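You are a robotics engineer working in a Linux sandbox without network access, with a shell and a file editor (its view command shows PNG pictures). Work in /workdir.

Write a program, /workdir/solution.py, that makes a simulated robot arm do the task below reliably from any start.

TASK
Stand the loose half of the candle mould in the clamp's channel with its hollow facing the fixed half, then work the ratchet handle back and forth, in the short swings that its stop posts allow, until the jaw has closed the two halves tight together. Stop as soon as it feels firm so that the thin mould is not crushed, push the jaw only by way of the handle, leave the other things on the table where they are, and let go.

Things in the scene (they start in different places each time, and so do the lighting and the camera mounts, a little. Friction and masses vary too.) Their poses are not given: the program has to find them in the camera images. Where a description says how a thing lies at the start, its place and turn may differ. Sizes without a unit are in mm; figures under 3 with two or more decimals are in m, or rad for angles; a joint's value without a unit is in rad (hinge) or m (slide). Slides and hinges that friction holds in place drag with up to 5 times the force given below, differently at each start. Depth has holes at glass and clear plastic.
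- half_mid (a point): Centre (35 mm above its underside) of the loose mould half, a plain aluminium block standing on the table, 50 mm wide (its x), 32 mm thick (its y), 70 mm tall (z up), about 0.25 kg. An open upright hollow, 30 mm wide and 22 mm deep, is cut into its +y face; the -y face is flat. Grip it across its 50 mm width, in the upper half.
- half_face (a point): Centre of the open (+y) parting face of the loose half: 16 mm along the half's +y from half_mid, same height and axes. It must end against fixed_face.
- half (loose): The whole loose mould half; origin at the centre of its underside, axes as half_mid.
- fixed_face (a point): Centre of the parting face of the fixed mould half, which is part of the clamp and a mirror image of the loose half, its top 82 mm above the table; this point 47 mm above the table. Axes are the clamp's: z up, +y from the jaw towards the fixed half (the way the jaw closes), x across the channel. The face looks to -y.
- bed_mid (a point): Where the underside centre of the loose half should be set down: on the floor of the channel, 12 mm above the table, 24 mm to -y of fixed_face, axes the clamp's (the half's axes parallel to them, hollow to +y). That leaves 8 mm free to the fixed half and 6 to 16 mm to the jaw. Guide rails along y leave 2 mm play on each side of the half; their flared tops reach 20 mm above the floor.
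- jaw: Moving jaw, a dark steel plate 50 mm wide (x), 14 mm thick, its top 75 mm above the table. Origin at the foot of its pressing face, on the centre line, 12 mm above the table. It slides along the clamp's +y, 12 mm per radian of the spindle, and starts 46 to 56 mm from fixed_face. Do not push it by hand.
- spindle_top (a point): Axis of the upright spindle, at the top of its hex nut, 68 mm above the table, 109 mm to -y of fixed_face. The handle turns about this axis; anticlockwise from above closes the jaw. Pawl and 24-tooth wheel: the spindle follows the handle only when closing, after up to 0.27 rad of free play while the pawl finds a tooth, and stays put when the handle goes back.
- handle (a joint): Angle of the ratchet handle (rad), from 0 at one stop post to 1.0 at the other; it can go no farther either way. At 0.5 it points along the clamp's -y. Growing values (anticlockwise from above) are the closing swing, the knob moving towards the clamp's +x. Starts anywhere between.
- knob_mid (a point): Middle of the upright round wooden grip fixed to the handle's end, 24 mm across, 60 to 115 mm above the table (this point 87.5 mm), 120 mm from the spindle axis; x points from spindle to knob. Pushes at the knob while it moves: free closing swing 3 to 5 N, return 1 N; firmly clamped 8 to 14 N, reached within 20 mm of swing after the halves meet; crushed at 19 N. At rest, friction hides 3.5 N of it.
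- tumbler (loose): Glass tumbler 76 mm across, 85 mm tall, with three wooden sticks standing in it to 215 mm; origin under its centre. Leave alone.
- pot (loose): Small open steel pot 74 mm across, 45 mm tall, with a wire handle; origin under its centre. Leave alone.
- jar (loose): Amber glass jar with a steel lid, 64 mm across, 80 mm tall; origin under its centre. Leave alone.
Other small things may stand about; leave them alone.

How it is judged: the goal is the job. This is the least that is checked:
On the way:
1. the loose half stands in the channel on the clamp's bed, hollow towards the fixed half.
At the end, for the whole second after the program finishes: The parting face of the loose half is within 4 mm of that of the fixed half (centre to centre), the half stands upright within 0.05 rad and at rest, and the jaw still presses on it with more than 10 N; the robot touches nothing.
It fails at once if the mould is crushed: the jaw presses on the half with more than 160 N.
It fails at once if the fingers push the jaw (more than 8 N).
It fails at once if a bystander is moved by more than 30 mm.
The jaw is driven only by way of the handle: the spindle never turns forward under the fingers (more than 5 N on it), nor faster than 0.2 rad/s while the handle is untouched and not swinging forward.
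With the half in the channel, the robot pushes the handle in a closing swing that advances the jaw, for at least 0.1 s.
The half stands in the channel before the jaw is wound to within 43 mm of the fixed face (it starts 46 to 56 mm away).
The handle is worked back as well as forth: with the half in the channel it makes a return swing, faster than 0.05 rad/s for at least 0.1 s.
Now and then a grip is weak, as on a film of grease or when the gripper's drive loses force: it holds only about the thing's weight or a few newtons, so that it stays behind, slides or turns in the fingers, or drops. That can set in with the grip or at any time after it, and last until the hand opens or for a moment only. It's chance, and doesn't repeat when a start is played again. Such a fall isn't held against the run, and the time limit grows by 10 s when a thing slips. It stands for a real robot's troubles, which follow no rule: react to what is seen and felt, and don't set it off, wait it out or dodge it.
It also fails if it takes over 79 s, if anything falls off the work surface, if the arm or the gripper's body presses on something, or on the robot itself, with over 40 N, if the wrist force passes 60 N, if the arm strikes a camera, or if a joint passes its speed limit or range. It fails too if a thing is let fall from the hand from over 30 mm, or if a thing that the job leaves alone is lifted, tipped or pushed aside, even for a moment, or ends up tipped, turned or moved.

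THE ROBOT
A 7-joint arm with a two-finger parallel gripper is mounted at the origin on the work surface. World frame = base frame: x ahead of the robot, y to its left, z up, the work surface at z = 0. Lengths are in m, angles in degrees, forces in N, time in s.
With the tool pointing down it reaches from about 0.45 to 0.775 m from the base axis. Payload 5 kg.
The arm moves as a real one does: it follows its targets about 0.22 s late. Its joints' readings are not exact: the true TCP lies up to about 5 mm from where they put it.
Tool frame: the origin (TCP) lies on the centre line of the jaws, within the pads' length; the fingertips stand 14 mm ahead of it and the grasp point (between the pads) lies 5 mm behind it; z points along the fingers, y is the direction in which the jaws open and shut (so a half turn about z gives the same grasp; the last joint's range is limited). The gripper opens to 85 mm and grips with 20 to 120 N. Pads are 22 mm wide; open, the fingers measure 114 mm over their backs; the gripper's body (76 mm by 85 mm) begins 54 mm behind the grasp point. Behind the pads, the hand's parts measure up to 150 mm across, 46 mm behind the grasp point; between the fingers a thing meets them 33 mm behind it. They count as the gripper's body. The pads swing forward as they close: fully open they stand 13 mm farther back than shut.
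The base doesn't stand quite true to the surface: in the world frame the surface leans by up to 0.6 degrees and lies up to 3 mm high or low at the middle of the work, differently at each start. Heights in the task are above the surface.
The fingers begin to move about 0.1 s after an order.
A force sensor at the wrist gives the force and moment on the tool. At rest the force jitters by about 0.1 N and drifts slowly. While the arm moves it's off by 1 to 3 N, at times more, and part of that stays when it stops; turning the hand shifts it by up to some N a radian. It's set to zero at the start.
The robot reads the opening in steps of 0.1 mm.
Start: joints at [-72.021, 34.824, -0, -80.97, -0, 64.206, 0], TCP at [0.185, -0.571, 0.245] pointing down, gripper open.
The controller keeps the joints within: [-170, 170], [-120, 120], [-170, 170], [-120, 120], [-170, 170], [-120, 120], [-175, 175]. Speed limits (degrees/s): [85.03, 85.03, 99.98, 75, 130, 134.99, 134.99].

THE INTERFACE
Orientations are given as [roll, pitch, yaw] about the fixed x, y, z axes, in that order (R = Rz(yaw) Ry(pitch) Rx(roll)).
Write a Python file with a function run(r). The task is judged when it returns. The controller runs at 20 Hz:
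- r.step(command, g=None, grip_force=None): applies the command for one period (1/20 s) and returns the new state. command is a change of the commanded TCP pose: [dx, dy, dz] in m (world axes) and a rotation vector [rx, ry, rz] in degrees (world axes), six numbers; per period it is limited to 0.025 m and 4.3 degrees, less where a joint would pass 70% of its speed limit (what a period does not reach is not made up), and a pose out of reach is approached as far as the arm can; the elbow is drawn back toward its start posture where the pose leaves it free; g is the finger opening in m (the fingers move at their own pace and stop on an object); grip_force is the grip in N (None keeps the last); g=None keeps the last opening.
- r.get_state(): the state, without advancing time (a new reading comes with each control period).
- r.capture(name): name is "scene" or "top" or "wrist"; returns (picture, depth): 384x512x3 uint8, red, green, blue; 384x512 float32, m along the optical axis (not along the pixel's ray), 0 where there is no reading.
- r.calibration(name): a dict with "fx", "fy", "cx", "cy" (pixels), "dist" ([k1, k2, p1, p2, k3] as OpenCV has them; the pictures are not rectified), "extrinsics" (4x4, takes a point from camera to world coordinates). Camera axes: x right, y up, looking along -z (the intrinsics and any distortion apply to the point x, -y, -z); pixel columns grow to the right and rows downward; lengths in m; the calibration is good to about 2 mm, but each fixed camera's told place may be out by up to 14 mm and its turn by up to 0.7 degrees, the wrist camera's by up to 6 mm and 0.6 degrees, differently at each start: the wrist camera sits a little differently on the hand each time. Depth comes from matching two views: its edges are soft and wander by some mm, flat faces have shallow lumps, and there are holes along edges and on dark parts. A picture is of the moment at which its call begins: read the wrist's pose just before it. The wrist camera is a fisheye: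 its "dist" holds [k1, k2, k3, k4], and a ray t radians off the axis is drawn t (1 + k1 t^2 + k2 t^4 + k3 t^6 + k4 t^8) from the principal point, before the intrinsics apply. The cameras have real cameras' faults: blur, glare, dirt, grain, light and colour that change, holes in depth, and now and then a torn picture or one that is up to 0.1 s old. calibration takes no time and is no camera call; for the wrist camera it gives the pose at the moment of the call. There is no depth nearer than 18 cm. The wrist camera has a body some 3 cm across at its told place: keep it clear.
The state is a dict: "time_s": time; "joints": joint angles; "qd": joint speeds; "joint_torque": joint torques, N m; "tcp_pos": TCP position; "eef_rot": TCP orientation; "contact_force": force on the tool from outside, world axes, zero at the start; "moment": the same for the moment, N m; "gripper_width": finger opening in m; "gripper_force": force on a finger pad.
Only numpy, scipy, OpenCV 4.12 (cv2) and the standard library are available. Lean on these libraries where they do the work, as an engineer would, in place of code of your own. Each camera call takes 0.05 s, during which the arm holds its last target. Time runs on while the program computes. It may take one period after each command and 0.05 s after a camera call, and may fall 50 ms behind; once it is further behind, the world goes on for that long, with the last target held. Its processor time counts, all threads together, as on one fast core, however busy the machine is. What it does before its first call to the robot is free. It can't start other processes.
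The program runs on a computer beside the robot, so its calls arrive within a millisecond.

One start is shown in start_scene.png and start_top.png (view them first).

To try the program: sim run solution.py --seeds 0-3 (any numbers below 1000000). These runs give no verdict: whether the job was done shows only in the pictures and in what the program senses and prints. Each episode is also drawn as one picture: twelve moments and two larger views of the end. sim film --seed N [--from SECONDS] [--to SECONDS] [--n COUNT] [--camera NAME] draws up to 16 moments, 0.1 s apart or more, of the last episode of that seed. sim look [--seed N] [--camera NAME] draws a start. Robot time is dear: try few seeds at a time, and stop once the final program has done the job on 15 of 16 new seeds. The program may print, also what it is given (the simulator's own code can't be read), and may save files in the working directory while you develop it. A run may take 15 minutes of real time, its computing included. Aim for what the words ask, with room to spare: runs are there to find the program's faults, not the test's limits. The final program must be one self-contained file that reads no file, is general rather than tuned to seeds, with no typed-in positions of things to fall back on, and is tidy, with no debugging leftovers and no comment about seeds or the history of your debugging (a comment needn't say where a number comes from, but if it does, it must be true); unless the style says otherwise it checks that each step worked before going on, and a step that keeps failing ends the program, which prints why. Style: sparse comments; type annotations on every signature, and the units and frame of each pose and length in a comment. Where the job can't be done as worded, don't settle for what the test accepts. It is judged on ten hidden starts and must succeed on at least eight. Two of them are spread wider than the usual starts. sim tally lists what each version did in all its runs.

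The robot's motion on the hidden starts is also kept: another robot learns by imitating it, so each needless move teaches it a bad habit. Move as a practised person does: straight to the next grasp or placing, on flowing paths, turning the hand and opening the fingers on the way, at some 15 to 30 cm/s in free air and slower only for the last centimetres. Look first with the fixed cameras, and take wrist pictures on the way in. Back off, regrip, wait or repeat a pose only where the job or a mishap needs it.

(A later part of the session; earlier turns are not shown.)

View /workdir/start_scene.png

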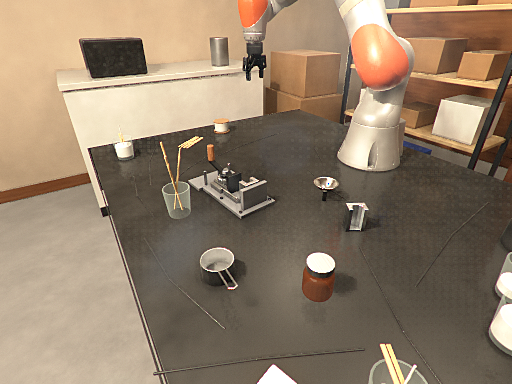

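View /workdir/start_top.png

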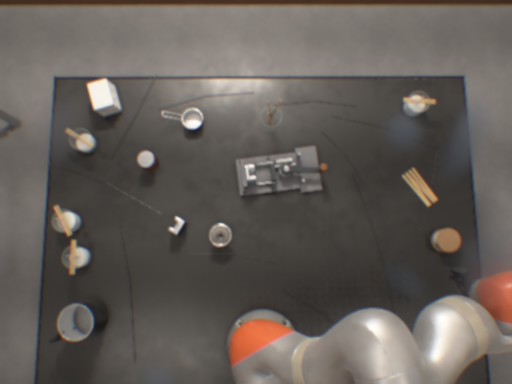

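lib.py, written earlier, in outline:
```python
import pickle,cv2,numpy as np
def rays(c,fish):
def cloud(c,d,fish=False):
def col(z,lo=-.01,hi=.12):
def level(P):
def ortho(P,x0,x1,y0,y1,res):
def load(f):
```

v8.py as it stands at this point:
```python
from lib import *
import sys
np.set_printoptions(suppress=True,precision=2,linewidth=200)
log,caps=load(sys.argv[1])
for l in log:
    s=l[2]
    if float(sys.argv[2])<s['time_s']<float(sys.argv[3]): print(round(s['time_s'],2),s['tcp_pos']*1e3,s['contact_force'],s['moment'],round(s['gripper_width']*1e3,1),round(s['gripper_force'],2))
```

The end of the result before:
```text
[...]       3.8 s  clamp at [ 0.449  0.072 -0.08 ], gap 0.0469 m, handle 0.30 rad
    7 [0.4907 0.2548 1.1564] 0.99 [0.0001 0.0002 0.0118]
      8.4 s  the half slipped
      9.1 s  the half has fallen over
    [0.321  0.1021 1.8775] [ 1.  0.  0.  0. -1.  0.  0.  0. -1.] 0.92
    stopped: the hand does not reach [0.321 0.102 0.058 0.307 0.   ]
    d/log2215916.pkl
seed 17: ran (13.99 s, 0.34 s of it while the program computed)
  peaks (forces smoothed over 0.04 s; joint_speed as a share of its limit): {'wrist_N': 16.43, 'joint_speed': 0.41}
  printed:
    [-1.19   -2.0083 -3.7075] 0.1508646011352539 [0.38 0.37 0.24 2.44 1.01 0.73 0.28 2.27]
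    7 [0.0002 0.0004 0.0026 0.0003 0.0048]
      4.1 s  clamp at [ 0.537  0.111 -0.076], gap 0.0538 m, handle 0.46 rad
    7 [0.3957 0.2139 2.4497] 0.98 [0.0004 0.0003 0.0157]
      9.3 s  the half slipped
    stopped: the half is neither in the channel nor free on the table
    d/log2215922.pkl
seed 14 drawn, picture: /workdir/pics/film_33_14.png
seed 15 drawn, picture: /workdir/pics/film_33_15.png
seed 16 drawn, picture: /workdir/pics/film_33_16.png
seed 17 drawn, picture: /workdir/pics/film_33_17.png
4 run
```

```bash
cd /workdir; cat > v9.py <<'E'
from lib import *
import sys,glob
rows=[]
for f,s in zip(sys.argv[1::2],sys.argv[2::2]):
    log,caps=load(f);W=[c for c in caps if c[0]=='wrist'];x=W[-5] if len(W)>5 else W[-1]
    im=cv2.imread(s)[675:,:];rows.append(np.hstack([cv2.resize(im,(1024,384)),x[3],col(cloud(x[2],x[4],True)[...,2])]))
cv2.imwrite('a.png',np.vstack(rows))
E
python3 v9.py d/log2215930.pkl pics/film_33_14.png d/log2215915.pkl pics/film_33_15.png d/log2215916.pkl pics/film_33_16.png d/log2215922.pkl pics/film_33_17.png
```

View /workdir/a.png

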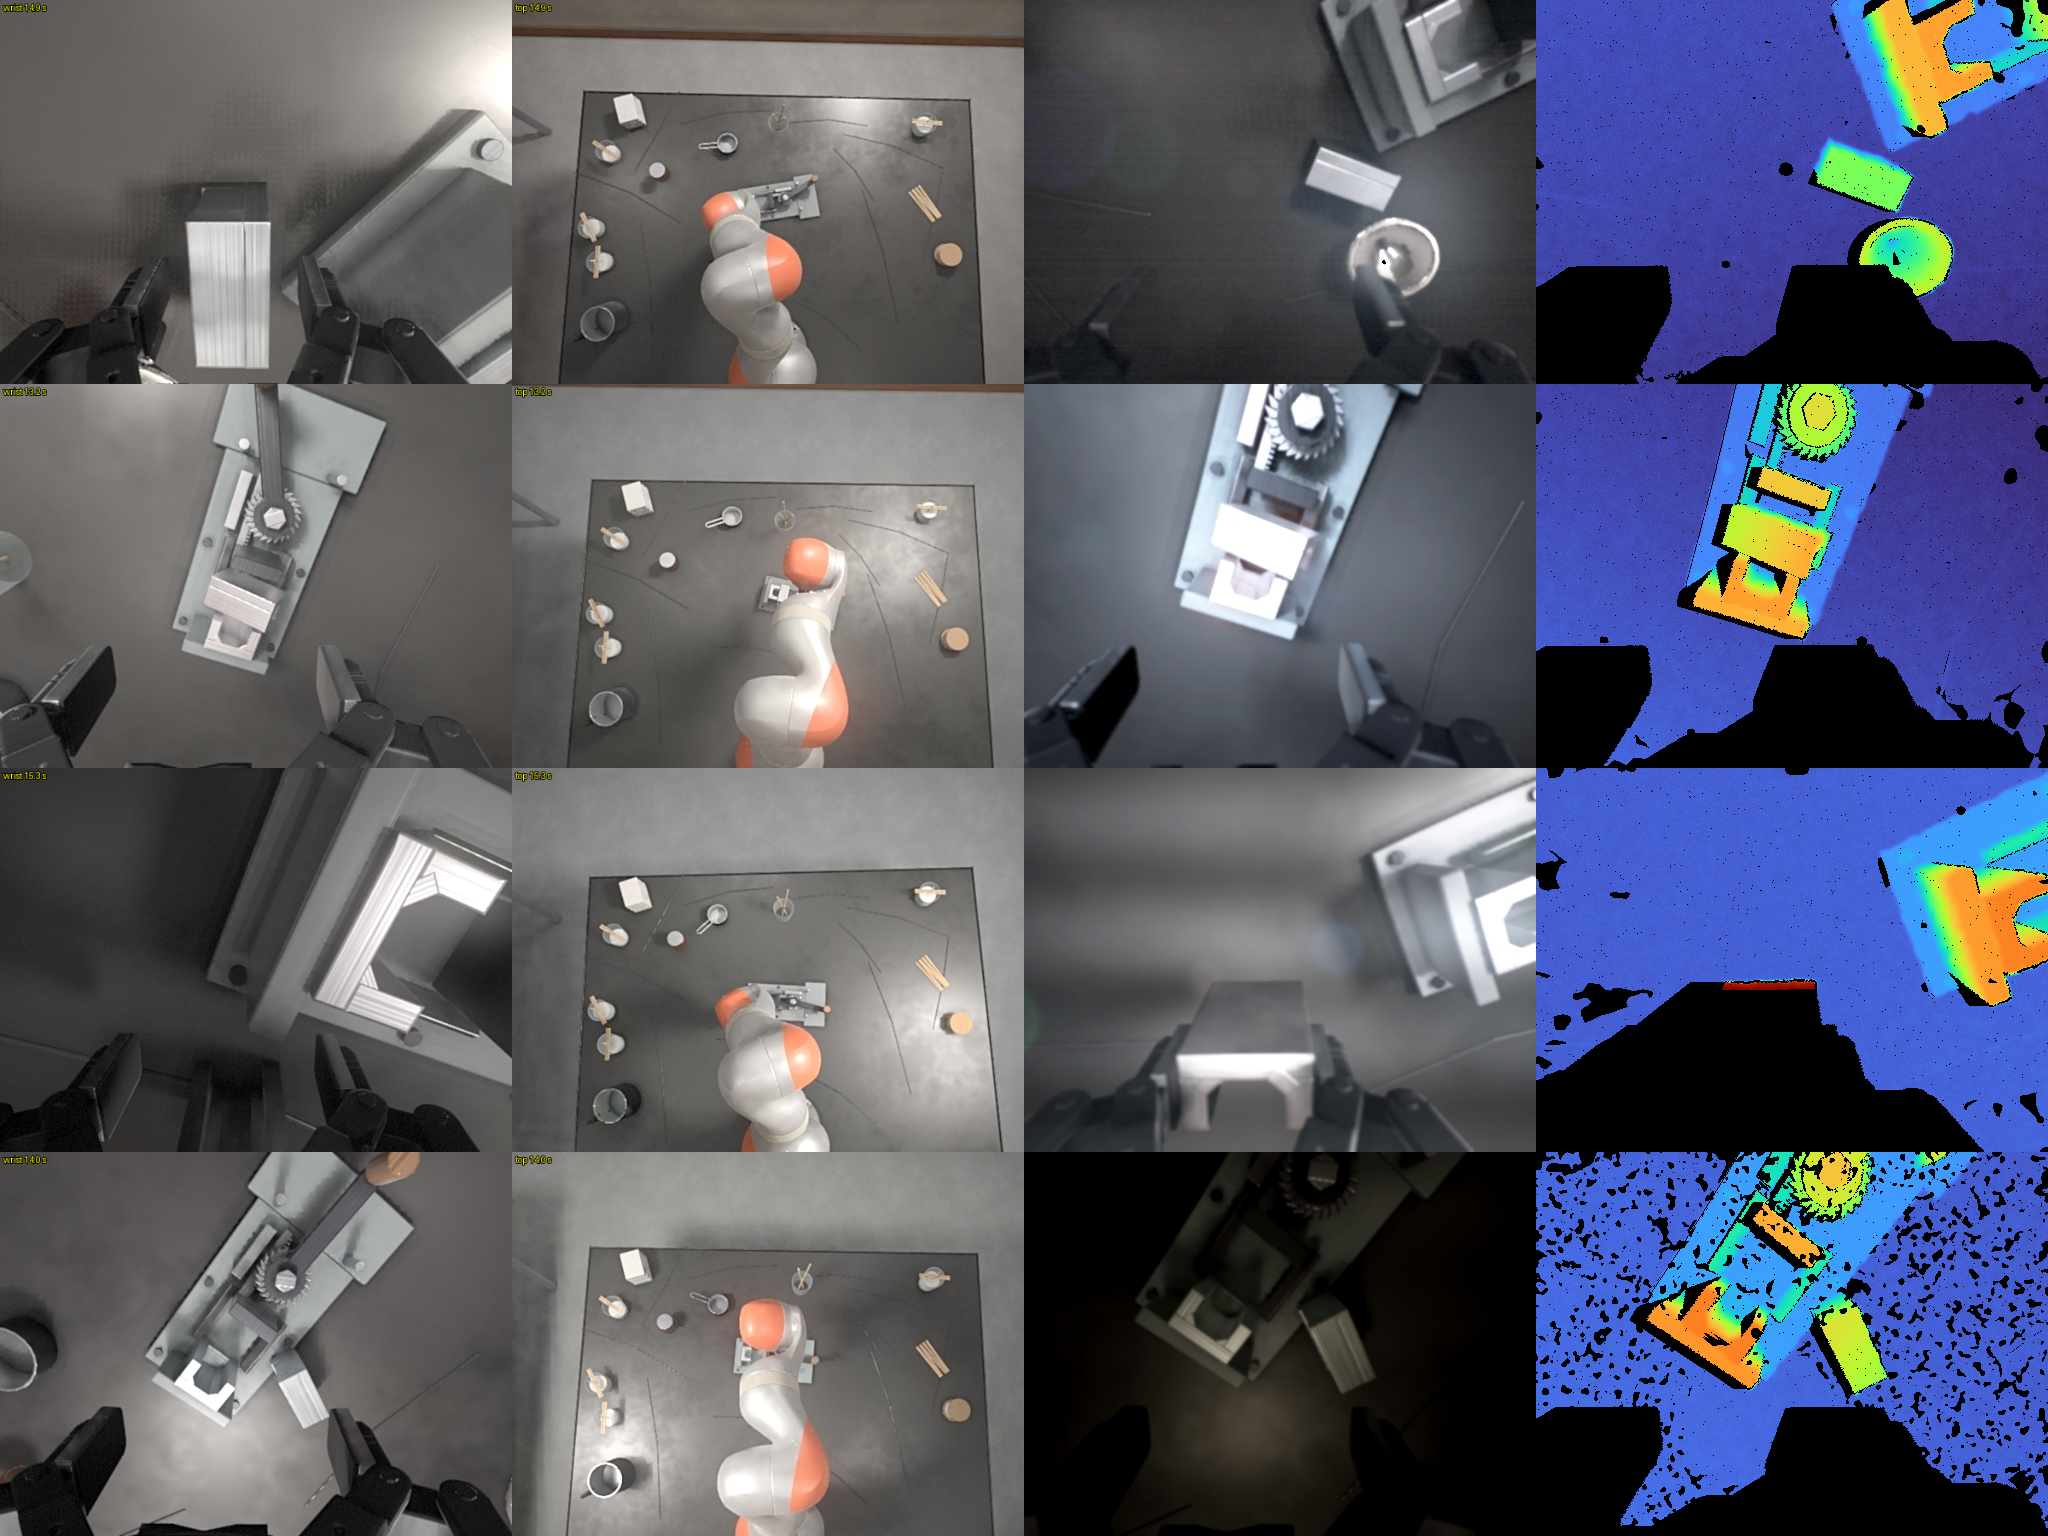

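```bash
cd /workdir; . ./mk.sh; rm d/log*; mk 9; sim run dev.py --seeds 18-29 | sed 's/edge [^;]*; //g' | grep -v 'turned\|drawn\|printed\|stands in\|clamp at'
```

```text
seed 18: ran (24.6 s, 0.3 s of it while the program computed)
  peaks (forces smoothed over 0.04 s; joint_speed as a share of its limit): {'wrist_N': 13.93, 'joint_speed': 0.43}
    [-2.9084  4.8151 -2.0738] 0.10339891910552979 [ 0.2   0.58  0.29 -0.52  1.12  0.75  0.23 -1.22]
    6 [0.0003 0.0004 0.0038 0.0003 0.0058]
    7 [0.5763 0.277  5.6841] 0.99 [0.0002 0.0003 0.0141]
     11.3 s  set down 0.0004 [-1.7006  0.08    4.9341]
    bed 717 [-0.0001 -0.026  -0.0129] 0.9863013698630136
     22.1 s  firm at 10.5 N on the knob
    free 4.4374553114175805 past 0.08216169176245897 at 0.7118607500868711
     23.2 s  done
    d/log2216610.pkl
seed 19: ran (23.35 s, 0.3 s of it while the program computed)
  peaks (forces smoothed over 0.04 s; joint_speed as a share of its limit): {'wrist_N': 13.33, 'joint_speed': 0.4}
    [1.2835 1.7698 1.7078] 0.11929315328598022 [0.38 0.59 0.27 0.7 ]
    6 [0.0005 0.0004 0.0013 0.0003 0.0018]
    7 [0.5875 0.2482 0.8326] 0.99 [0.0003 0.0004 0.0161]
     10.9 s  set down 0.0004 [-0.9359 -0.3029  5.6765]
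    bed 710 [-0.0004 -0.0254 -0.0009] 0.9676214196762142
     20.8 s  firm at 10.2 N on the knob
    free 4.332336634397508 past 0.08866967237026513 at 0.7135492216576932
     22.0 s  done
    d/log2216617.pkl
seed 20: stopped at 9.48 s: the force at the wrist passed 60 N (9.48 s, 0.16 s of it while the program computed)
  peaks (forces smoothed over 0.04 s; joint_speed as a share of its limit): {'wrist_N': 65.0, 'joint_speed': 0.65}
    [-2.3591  0.8117 -1.8688] 0.10774493217468262 [ 0.23  0.43  0.3  -1.57  1.05  0.73  0.24 -1.05]
    7 [0.0003 0.0002 0.0024 0.0004 0.0036]
    8 [0.4385 0.3178 4.642 ] 0.96 [0.0006 0.0041 0.0172]
      9.5 s  set down 0.0680 [ -6.6514 -15.9585  88.535 ]
    d/log2216502.pkl
seed 21: ran (23.17 s, 0.23 s of it while the program computed)
  peaks (forces smoothed over 0.04 s; joint_speed as a share of its limit): {'wrist_N': 13.07, 'joint_speed': 0.42}
    [-2.3432 -0.9887 -0.735 ] 0.09929633140563965 [0.36 0.51 0.25 1.05 1.21 0.49 0.57 1.4 ]
    6 [0.0002 0.0002 0.0019 0.0005 0.003 ]
    7 [0.4962 0.2333 1.0608] 0.98 [0.0002 0.0003 0.0148]
     10.4 s  set down 0.0008 [-0.594   0.9356  4.2786]
    bed 704 [ 0.0003 -0.0245  0.0068] 0.9688667496886675
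     20.7 s  firm at 10.5 N on the knob
    free 4.529267996549607 past 0.09896692162493492 at 0.7215559020394636
     21.8 s  done
    d/log2216613.pkl
seed 22: ran (24.24 s, 0.24 s of it while the program computed)
  peaks (forces smoothed over 0.04 s; joint_speed as a share of its limit): {'wrist_N': 12.19, 'joint_speed': 0.39}
    [-2.7514  2.1075  3.3893] 0.15965121984481812 [ 0.25  0.49  0.38  1.05  1.21  0.75  0.19 -1.4 ]
    6 [0.0004 0.0002 0.0028 0.0003 0.0048]
    7 [0.5013 0.3799 1.0433] 0.99 [0.0004 0.0004 0.0137]
     11.9 s  set down 0.0004 [-1.3049  0.9969  6.0772]
    bed 677 [ 0.0002 -0.0243  0.0065] 0.9726027397260274
     21.7 s  firm at 10.2 N on the knob
    free 4.1589146107435235 past 0.11386146329954044 at 0.7087651611708595
     22.9 s  done
    d/log2216875.pkl
seed 23: ran (25.3 s, 0.25 s of it while the program computed)
  peaks (forces smoothed over 0.04 s; joint_speed as a share of its limit): {'wrist_N': 13.98, 'joint_speed': 0.44}
    [-2.6612  3.1308 -3.4263] 0.13332796096801758 [ 0.31  0.55  0.35  1.75  1.11  0.73  0.19 -0.87]
    7 [0.0002 0.0002 0.0018 0.0004 0.0048]
    7 [0.545  0.3578 1.7763] 0.99 [0.0002 0.0003 0.0112]
     11.9 s  set down 0.0006 [-1.8662 -0.7066  5.1195]
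    bed 707 [-0.0005 -0.0259 -0.0008] 0.9738480697384807
     22.8 s  firm at 10.4 N on the knob
    free 4.402408003807069 past 0.09414991104068027 at 0.7277686214666294
     23.9 s  done
    d/log2217011.pkl
seed 24: ran (23.84 s, 0.24 s of it while the program computed)
  peaks (forces smoothed over 0.04 s; joint_speed as a share of its limit): {'wrist_N': 12.89, 'joint_speed': 0.47}
    [ 2.6925 -4.4191  1.9286] 0.11735779047012329 [ 0.19  0.39  0.28 -0.87]
    6 [0.0002 0.0006 0.0022 0.0005 0.0047]
    6 [0.4052 0.2591 5.4122] 0.97 [0.0004 0.0007 0.0091]
     11.6 s  set down -0.0003 [-1.0178  0.1834  6.8977]
    bed 661 [-0.0002 -0.0243  0.0015] 0.9651307596513076
     21.3 s  firm at 9.8 N on the knob
    free 3.9554949849843988 past 0.11658911913576192 at 0.7010828317248972
     22.5 s  done
    d/log2216970.pkl
seed 25: ran (24.9 s, 0.3 s of it while the program computed)
  peaks (forces smoothed over 0.04 s; joint_speed as a share of its limit): {'wrist_N': 13.1, 'joint_speed': 0.42}
    [1.9757 3.2897 1.5431] 0.16311991214752197 [ 0.38  0.35  0.28  1.75  1.04  0.77  0.17 -1.22]
    6 [0.0001 0.0002 0.0015 0.0003 0.0023]
    7 [0.3698 0.284  1.7317] 0.99 [0.0002 0.0004 0.0124]
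     12.4 s  set down -0.0000 [-1.2865  0.4964  5.9913]
    bed 714 [ 0.0003 -0.024   0.0068] 0.9726027397260274
     22.4 s  firm at 9.5 N on the knob
    free 3.6697278544306764 past 0.10264561645357945 at 0.70230983112718
     23.5 s  done
    d/log2217022.pkl
seed 26: ran (24.07 s, 0.23 s of it while the program computed)
  peaks (forces smoothed over 0.04 s; joint_speed as a share of its limit): {'wrist_N': 19.59, 'joint_speed': 0.64}
    [-0.6268  5.2643  0.7574] 0.11539822816848755 [ 0.19  0.46  0.26 -1.22  1.17  0.75  0.19  1.92]
    6 [0.0003 0.0008 0.0023 0.0004 0.0054]
    7 [0.4743 0.2551 5.1013] 0.96 [0.0004 0.0002 0.0091]
     10.6 s  set down 0.0000 [-1.907   1.7525 11.12  ]
    bed 686 [ 0.0009 -0.0239 -0.0128] 0.9601494396014943
     21.5 s  firm at 10.4 N on the knob
    free 4.518638402223588 past 0.10967532128917346 at 0.7296963925181227
     22.7 s  done
    d/log2217247.pkl
seed 27: ran (23.29 s, 0.29 s of it while the program computed)
  peaks (forces smoothed over 0.04 s; joint_speed as a share of its limit): {'wrist_N': 13.76, 'joint_speed': 0.45}
    [-5.6386 -0.5445  2.3549] 0.14395219087600708 [ 0.3   0.53  0.25  1.92  1.08  0.73  0.21 -1.92]
    7 [0.0003 0.0002 0.0034 0.0004 0.0074]
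    8 [0.53   0.251  1.9947] 0.97 [0.0004 0.0004 0.0064]
     11.3 s  set down 0.0009 [-1.0006 -0.9847  5.4814]
    bed 713 [-0.0004 -0.0247  0.0145] 0.9651307596513076
     20.8 s  firm at 10.6 N on the knob
    free 3.9297500252723703 past 0.036212770524627014 at 0.7074361221385183
     21.9 s  done
    d/log2217368.pkl
seed 28: ran (25.21 s, 0.26 s of it while the program computed)
  peaks (forces smoothed over 0.04 s; joint_speed as a share of its limit): {'wrist_N': 12.35, 'joint_speed': 0.6}
    [ 0.624  -2.7232  2.5435] 0.14502352476119995 [ 0.25  0.39  0.37 -2.27]
    7 [0.0002 0.0002 0.0023 0.0004 0.0061]
    5 [0.4001 0.3545 3.9894] 0.95 [0.0002 0.0002 0.0142]
     12.2 s  set down 0.0008 [-0.6875 -0.6067  5.0376]
    bed 694 [ 0.     -0.0268 -0.0009] 0.9514321295143213
     22.7 s  firm at 10.1 N on the knob
    free 3.998860716819764 past 0.13614466161044714 at 0.7041642719298983
     23.8 s  done
    d/log2217417.pkl
seed 29: ran (22.31 s, 0.31 s of it while the program computed)
  peaks (forces smoothed over 0.04 s; joint_speed as a share of its limit): {'wrist_N': 19.69, 'joint_speed': 0.58}
    [-2.4428  4.4643 -0.7528] 0.13306903839111328 [ 0.22  0.48  0.15 -1.57]
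    6 [0.0006 0.0073 0.0116 0.0005 0.0048]
    9 [0.4851 0.1474 4.5093] 0.95 [0.0004 0.0003 0.0134]
     10.8 s  set down 0.0004 [-2.2989  1.6271 11.7977]
    bed 727 [-0.     -0.0232 -0.0199] 0.962640099626401
     19.8 s  firm at 9.8 N on the knob
    free 3.9735303819179544 past 0.0859000877011531 at 0.7044931833783445
     20.9 s  done
    d/log2217405.pkl
12 run
```

```bash
cd /workdir; python3 v8.py d/log2216502.pkl 6.6 10; sim film --seed 20 --from 7.9 --to 9.48 --n 12 --camera wrist; cat > t4.py <<'E'
import pickle,sys,numpy as np
np.set_printoptions(suppress=True,precision=1,linewidth=200)
log,caps=pickle.load(open(sys.argv[1],'rb'))
c=np.cumsum([l[0] for l in log],0);c[:,:3]+=caps[0][1]['tcp_pos'];c[:,5]+=caps[0][1]['eef_rot'][2]
for k,l in zip(c,log):
    s=l[2]
    if 7.5<s['time_s']: print(round(s['time_s'],2),k[:3]*1e3,k[5].round(1),s['tcp_pos']*1e3,s['eef_rot'],s['joints'],s['qd'])
E
python3 t4.py d/log2216502.pkl
```

```text
6.61 [435.68 318.1   50.61] [-1.23 -1.53  8.93] [-0.37  0.16 -0.02] 49.4 46.67
6.66 [435.68 318.1   50.62] [-1.46 -1.28  9.27] [-0.31  0.15 -0.01] 49.4 46.7
6.71 [435.66 318.09  50.66] [-0.51 -0.62  2.76] [-0.07 -0.06 -0.01] 49.4 45.96
6.76 [435.54 318.    50.87] [-0.65 -0.48 -2.51] [-0.    0.01 -0.01] 49.4 46.8
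6.81 [435.45 317.94  51.76] [-0.69 -0.48 -2.89] [-0.01  0.01 -0.01] 49.4 46.8
6.86 [435.42 317.9   53.71] [-0.65 -0.94 -3.15] [ 0.    0.01 -0.01] 49.4 46.8
6.91 [435.41 317.89  57.03] [-0.54 -0.88 -3.79] [ 0.    0.   -0.01] 49.4 46.81
6.96 [435.44 317.88  61.92] [-1.36 -0.87 -3.09] [ 0.    0.01 -0.01] 49.4 46.81
7.01 [435.5  317.92  68.38] [-0.83 -0.56 -2.35] [-0.  0. -0.] 49.4 46.81
7.06 [435.6  317.97  76.21] [-0.33 -0.75 -2.1 ] [-0.01 -0.   -0.01] 49.4 46.81
7.11 [435.75 317.96  85.09] [-0.92 -0.63 -3.39] [ 0.01  0.   -0.01] 49.4 46.81
7.16 [435.84 318.03  94.71] [-0.12 -0.53 -2.15] [ 0.01 -0.   -0.01] 49.4 46.81
7.21 [435.93 318.08 104.76] [ 0.14 -0.29 -2.06] [ 0.01  0.   -0.02] 49.4 46.81
7.26 [436.   318.   114.88] [-0.43 -0.16 -1.85] [ 0.02 -0.01 -0.01] 49.4 46.8
7.31 [436.03 317.58 124.67] [-0.52  0.64 -1.97] [ 0.05 -0.01 -0.02] 49.4 46.8
7.36 [436.03 316.4  133.69] [-1.    0.74 -1.05] [ 0.08 -0.   -0.01] 49.4 46.79
7.41 [435.98 313.92 141.48] [-0.58  1.32 -0.51] [ 0.11  0.01 -0.02] 49.4 46.78
7.46 [435.98 309.73 147.83] [-0.61  1.99  0.03] [ 0.13  0.01 -0.02] 49.4 46.77
7.51 [436.06 303.52 152.64] [-0.75  1.15 -0.25] [ 0.13  0.   -0.02] 49.4 46.76
7.61 [436.32 286.05 158.3 ] [-0.23 -2.59 -2.05] [-0.12  0.   -0.01] 49.4 46.75
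7.66 [436.4  277.57 159.78] [ 0.13  0.23 -1.98] [ 0.05  0.   -0.02] 49.4 46.75
7.71 [436.46 268.52 160.74] [-0.59  0.92 -1.67] [ 0.09  0.01 -0.02] 49.4 46.76
7.76 [436.6  258.12 161.32] [-0.48  0.07 -1.63] [ 0.07  0.   -0.02] 49.4 46.76
7.81 [436.79 246.58 161.69] [-0.42  0.29 -2.13] [ 0.05  0.   -0.01] 49.4 46.76
7.91 [437.16 222.1  162.05] [-0.49 -3.09 -1.56] [-0.2  -0.02 -0.01] 49.4 46.76
7.96 [437.18 211.76 162.14] [-1.03  0.01 -1.72] [-0.01 -0.   -0.02] 49.4 46.76
8.01 [437.2  201.59 162.2 ] [-1.3   0.09 -1.34] [ 0.05  0.01 -0.01] 49.4 46.76
8.06 [437.29 190.64 162.24] [-0.5   0.66 -1.59] [ 0.05  0.01 -0.02] 49.4 46.77
8.11 [437.43 178.95 162.25] [-0.93 -0.42 -1.11] [ 0.03 -0.01 -0.01] 49.4 46.77
8.21 [437.68 154.84 162.25] [ 0.47 -3.41 -2.19] [-0.19 -0.02 -0.02] 49.4 46.77
8.26 [437.68 144.76 162.26] [-1.05 -1.06 -2.17] [-0.01  0.   -0.03] 49.4 46.77
8.31 [437.7  134.88 162.27] [-1.07 -1.   -1.97] [ 0.04  0.   -0.03] 49.4 46.77
8.36 [437.78 124.28 162.28] [-0.67 -0.01 -1.51] [ 0.05 -0.   -0.02] 49.4 46.77
8.41 [437.92 112.95 162.27] [-0.44 -0.76 -1.79] [ 0.03 -0.   -0.02] 49.4 46.77
8.51 [438.16  89.57 162.25] [-0.24 -4.34 -2.76] [-0.18 -0.02 -0.02] 49.4 46.78
8.56 [438.16  79.75 162.24] [-0.74 -1.42 -2.76] [-0.01 -0.   -0.03] 49.4 46.78
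8.61 [438.19  70.09 162.26] [-0.45 -0.79 -2.75] [ 0.04 -0.   -0.02] 49.4 46.77
8.66 [438.29  59.71 162.26] [-0.32 -0.   -2.44] [ 0.04 -0.   -0.02] 49.4 46.77
8.71 [438.42  48.59 162.25] [-0.06 -1.37 -2.67] [ 0.02 -0.01 -0.03] 49.4 46.77
8.81 [438.7   25.74 162.12] [-0.81 -4.51 -2.21] [-0.18 -0.01 -0.02] 49.4 46.78
8.86 [438.64  16.36 161.97] [-0.98 -2.34 -1.37] [-0.05 -0.   -0.04] 49.4 46.78
8.91 [438.63   7.82 161.64] [-1.06 -1.93 -0.77] [-0.04 -0.01 -0.02] 49.4 46.78
8.96 [438.62  -0.16 160.94] [-0.55 -2.13 -1.6 ] [-0.08 -0.02 -0.03] 49.4 46.78
9.01 [438.6   -7.16 159.75] [-0.17 -2.6  -1.53] [-0.1  -0.02 -0.02] 49.4 46.78
9.11 [438.48 -17.03 155.89] [ 0.37 -3.11 -2.27] [-0.1  -0.01 -0.02] 49.4 46.78
9.16 [438.41 -19.89 153.89] [ 0.05 -2.83 -1.77] [-0.07 -0.01 -0.03] 49.4 46.78
9.21 [438.39 -21.82 151.57] [ 0.22 -1.76 -1.55] [-0.05 -0.01 -0.02] 49.4 46.78
9.26 [438.4  -23.1  148.73] [-0.16 -1.72 -1.94] [-0.03 -0.01 -0.03] 49.4 46.78
9.31 [438.38 -24.06 145.28] [-0.04 -1.37 -1.38] [-0.02 -0.01 -0.03] 49.4 46.78
9.36 [438.41 -25.11 141.37] [ 0.4  -1.53 -1.06] [-0.01 -0.01 -0.04] 49.4 46.78
9.41 [438.44 -26.25 136.91] [ 0.23 -1.31 -0.6 ] [-0.03 -0.02 -0.03] 49.4 46.78
9.46 [438.7  -27.55 132.29] [ -6.1  -17.56  87.47] [-2.51  1.68  0.11] 49.5 58.26
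picture: /workdir/pics/part_3_20.png
7.51 [436.  262.5 162.3] 10.8 [436.1 303.5 152.6] [-180.   -0.   -0.] [ 27.8  34.5   9.5 -98.2  -7.2  47.9  40.5] [-18.8 -15.4   6.6 -12.7  -1.4   3.3 -49.4]
7.61 [436.1 248.7 162.3] 14.5 [436.3 286.1 158.3] [-180.    -0.     4.5] [ 25.5  33.   10.3 -99.8  -7.5  47.8  34.7] [-22.9 -12.4   7.4 -15.7  -3.5  -2.1 -56.9]
7.66 [436.2 234.8 162.3] 18.2 [436.4 277.6 159.8] [-180.     0.     6.7] [  24.3   32.4   10.7 -100.6   -7.7   47.7   31.9] [-23.4 -10.8   8.4 -15.6  -4.   -3.8 -57.2]
7.71 [436.3 220.9 162.3] 21.9 [436.5 268.5 160.7] [-180.     0.     9.2] [  23.1   31.9   11.2 -101.4   -7.9   47.5   28.8] [-27.8 -10.8  10.4 -17.4  -5.4  -5.2 -65.5]
7.76 [436.4 207.1 162.3] 25.6 [436.6 258.1 161.3] [-180.    0.   12.] [  21.6   31.4   11.7 -102.3   -8.2   47.2   25.3] [-32.1 -11.1  11.9 -19.   -6.6  -6.4 -73.6]
7.81 [436.5 193.2 162.3] 29.3 [436.8 246.6 161.7] [-180.    0.   15.] [  19.9   30.8   12.3 -103.3   -8.6   46.8   21.4] [-35.7 -11.   13.2 -19.8  -7.3  -7.  -80.1]
7.91 [436.6 179.3 162.3] 33.0 [437.2 222.1 162. ] [-180.     0.    21.4] [  16.2   29.7   13.7 -105.2   -9.3   46.1   13.2] [-33.8  -9.2  12.  -17.1  -6.8  -5.9 -73.6]
7.96 [436.7 165.4 162.3] 36.7 [437.2 211.8 162.1] [-180.     0.    24.1] [  14.6   29.3   14.3 -106.    -9.7   45.9    9.7] [-31.3  -8.   11.6 -14.9  -6.1  -5.7 -68.8]
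8.01 [436.8 151.6 162.3] 40.4 [437.2 201.6 162.2] [-180.     0.    26.9] [  13.    28.9   14.9 -106.8  -10.    45.6    6.1] [-33.6  -7.8  12.1 -14.9  -6.4  -5.5 -73.5]
8.06 [436.9 137.7 162.3] 44.1 [437.3 190.6 162.2] [-180.     0.    29.9] [  11.2   28.5   15.5 -107.5  -10.3   45.3    2.3] [-36.5  -7.8  12.8 -15.2  -6.7  -5.5 -79.1]
8.11 [437.  123.8 162.3] 47.8 [437.4 178.9 162.3] [-180.    0.   33.] [   9.3   28.1   16.1 -108.3  -10.6   45.    -1.8] [-38.9  -7.7  13.2 -14.9  -6.9  -5.3 -83.8]
8.21 [437.1 110.  162.3] 51.5 [437.7 154.8 162.3] [-180.     0.    39.4] [   5.4   27.4   17.4 -109.7  -11.3   44.6  -10.2] [-35.4  -6.   11.4 -12.   -6.1  -4.  -75. ]
8.26 [437.2  96.1 162.3] 55.2 [437.7 144.8 162.3] [-180.    0.   42.] [   3.7   27.2   18.  -110.2  -11.6   44.4  -13.8] [-32.6  -5.1  10.9 -10.3  -5.5  -3.5 -69.8]
8.31 [437.3  82.2 162.3] 58.9 [437.7 134.9 162.3] [-180.     0.    44.7] [   2.1   26.9   18.6 -110.7  -11.9   44.2  -17.4] [-34.5  -4.8  11.3  -9.9  -5.8  -3.4 -74.2]
8.36 [437.4  68.3 162.3] 62.6 [437.8 124.3 162.3] [-180.     0.    47.6] [   0.3   26.7   19.1 -111.2  -12.2   44.   -21.3] [-37.2  -4.5  11.8  -9.6  -6.1  -3.  -79.5]
8.41 [437.5  54.5 162.3] 66.3 [437.9 112.9 162.3] [-180.     0.    50.6] [  -1.7   26.5   19.7 -111.7  -12.5   43.9  -25.4] [-39.4  -4.   12.3  -9.   -6.6  -2.7 -83.9]
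8.51 [437.6  40.6 162.3] 70.0 [438.2  89.6 162.2] [-180.     0.    56.8] [  -5.6   26.1   20.9 -112.5  -13.2   43.7  -33.9] [-35.8  -2.9  10.5  -6.9  -5.9  -1.8 -75.2]
8.56 [437.7  26.7 162.3] 73.7 [438.2  79.7 162.2] [-180.     0.    59.4] [  -7.3   26.    21.5 -112.8  -13.4   43.6  -37.4] [-32.7  -2.2  10.1  -5.5  -5.4  -1.5 -69.9]
8.61 [437.8  13.  162.3] 77.3 [438.2  70.1 162.3] [-180.    0.   62.] [  -9.    25.9   22.  -113.1  -13.7   43.5  -41. ] [-34.5  -1.7  10.5  -5.   -5.7  -1.2 -74.2]
8.66 [437.9  -0.2 162.2] 80.9 [438.3  59.7 162.3] [-180.     0.    64.8] [ -10.8   25.8   22.5 -113.3  -14.    43.5  -44.9] [-37.2  -1.1  11.1  -4.4  -6.4  -0.8 -79.5]
8.71 [438.  -12.1 161.9] 84.0 [438.4  48.6 162.2] [-180.     0.    67.8] [ -12.7   25.8   23.1 -113.5  -14.3   43.4  -49. ] [-39.2  -0.6  11.5  -3.6  -6.8  -0.4 -84. ]
8.81 [438.1 -21.8 161. ] 86.6 [438.7  25.7 162.1] [-180.     0.    73.9] [ -16.5   25.8   24.1 -113.8  -15.    43.4  -57.4] [-33.1   0.2   7.9  -2.1  -5.2  -0.1 -74.5]
8.86 [438.2 -28.9 159.4] 88.5 [438.6  16.4 162. ] [-180.     0.    76.3] [ -18.    25.8   24.4 -113.9  -15.2   43.4  -60.9] [-27.9   0.6   6.   -1.4  -4.   -0.4 -66.2]
8.91 [438.2 -33.4 157. ] 89.7 [438.6   7.8 161.6] [-180.     0.    78.6] [ -19.4   25.9   24.7 -113.9  -15.4   43.4  -64.2] [-25.7   1.5   4.9  -0.9  -4.1  -0.9 -62.7]
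8.96 [438.2 -35.7 153.9] 90.3 [438.6  -0.2 160.9] [-180.     0.    80.8] [ -20.6   26.    24.9 -114.   -15.6   43.3  -67.1] [-23.1   2.8   4.1  -0.6  -4.8  -2.1 -55.6]
9.01 [438.2 -36.5 150.4] 90.5 [438.6  -7.2 159.7] [-180.     0.    82.6] [ -21.6   26.1   25.1 -114.   -15.9   43.1  -69.7] [-17.9   4.    1.8  -0.7  -4.5  -3.6 -46.1]
9.11 [438.2 -36.6 146.5] 90.6 [438.5 -17.  155.9] [-180.     0.    85.2] [ -22.8   26.6   25.  -114.1  -16.2   42.6  -73.3] [ -6.7   4.5  -2.7  -1.   -2.5  -5.1 -25.6]
9.16 [438.2 -36.6 142.3] 90.6 [438.4 -19.9 153.9] [-180.    0.   86.] [ -23.    26.8   24.8 -114.2  -16.3   42.4  -74.4] [ -3.5   4.7  -2.9  -1.1  -2.5  -5.7 -16.8]
9.21 [438.2 -37.1 137.7] 90.6 [438.4 -21.8 151.6] [-180.     0.    86.5] [ -23.2   27.1   24.7 -114.2  -16.5   42.1  -75. ] [-1.1  5.8 -3.3 -1.3 -3.5 -7.1 -9.9]
9.26 [438.2 -38.6 132.6] 90.9 [438.4 -23.1 148.7] [-180.     0.    86.9] [ -23.2   27.4   24.5 -114.3  -16.7   41.7  -75.4] [ 0.5  7.  -3.9 -1.6 -4.4 -8.4 -5. ]
9.31 [438.2 -40.3 126.9] 91.4 [438.4 -24.1 145.3] [-180.    -0.    87.1] [ -23.1   27.8   24.3 -114.4  -16.9   41.2  -75.6] [ 2.   8.2 -5.3 -1.8 -4.6 -9.9 -3.7]
9.36 [438.2 -41.  120.8] 91.5 [438.4 -25.1 141.4] [180.   -0.   87.4] [ -23.    28.2   24.  -114.5  -17.2   40.7  -75.8] [  2.5   9.4  -6.1  -1.9  -5.3 -11.3  -3.9]
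9.41 [438.2 -42.2 114.9] 91.8 [438.4 -26.3 136.9] [180.   -0.   87.7] [ -22.8   28.7   23.7 -114.6  -17.4   40.1  -76. ] [  3.3  10.7  -7.4  -1.9  -5.6 -12.8  -3.7]
9.46 [438.2 -43.4 109.4] 92.2 [438.7 -27.5 132.3] [180.    0.   87.9] [ -22.7   29.3   23.3 -114.6  -17.7   39.5  -76.2] [  4.2   9.4  -9.2   0.3  -5.8 -11.2  -3.7]
```

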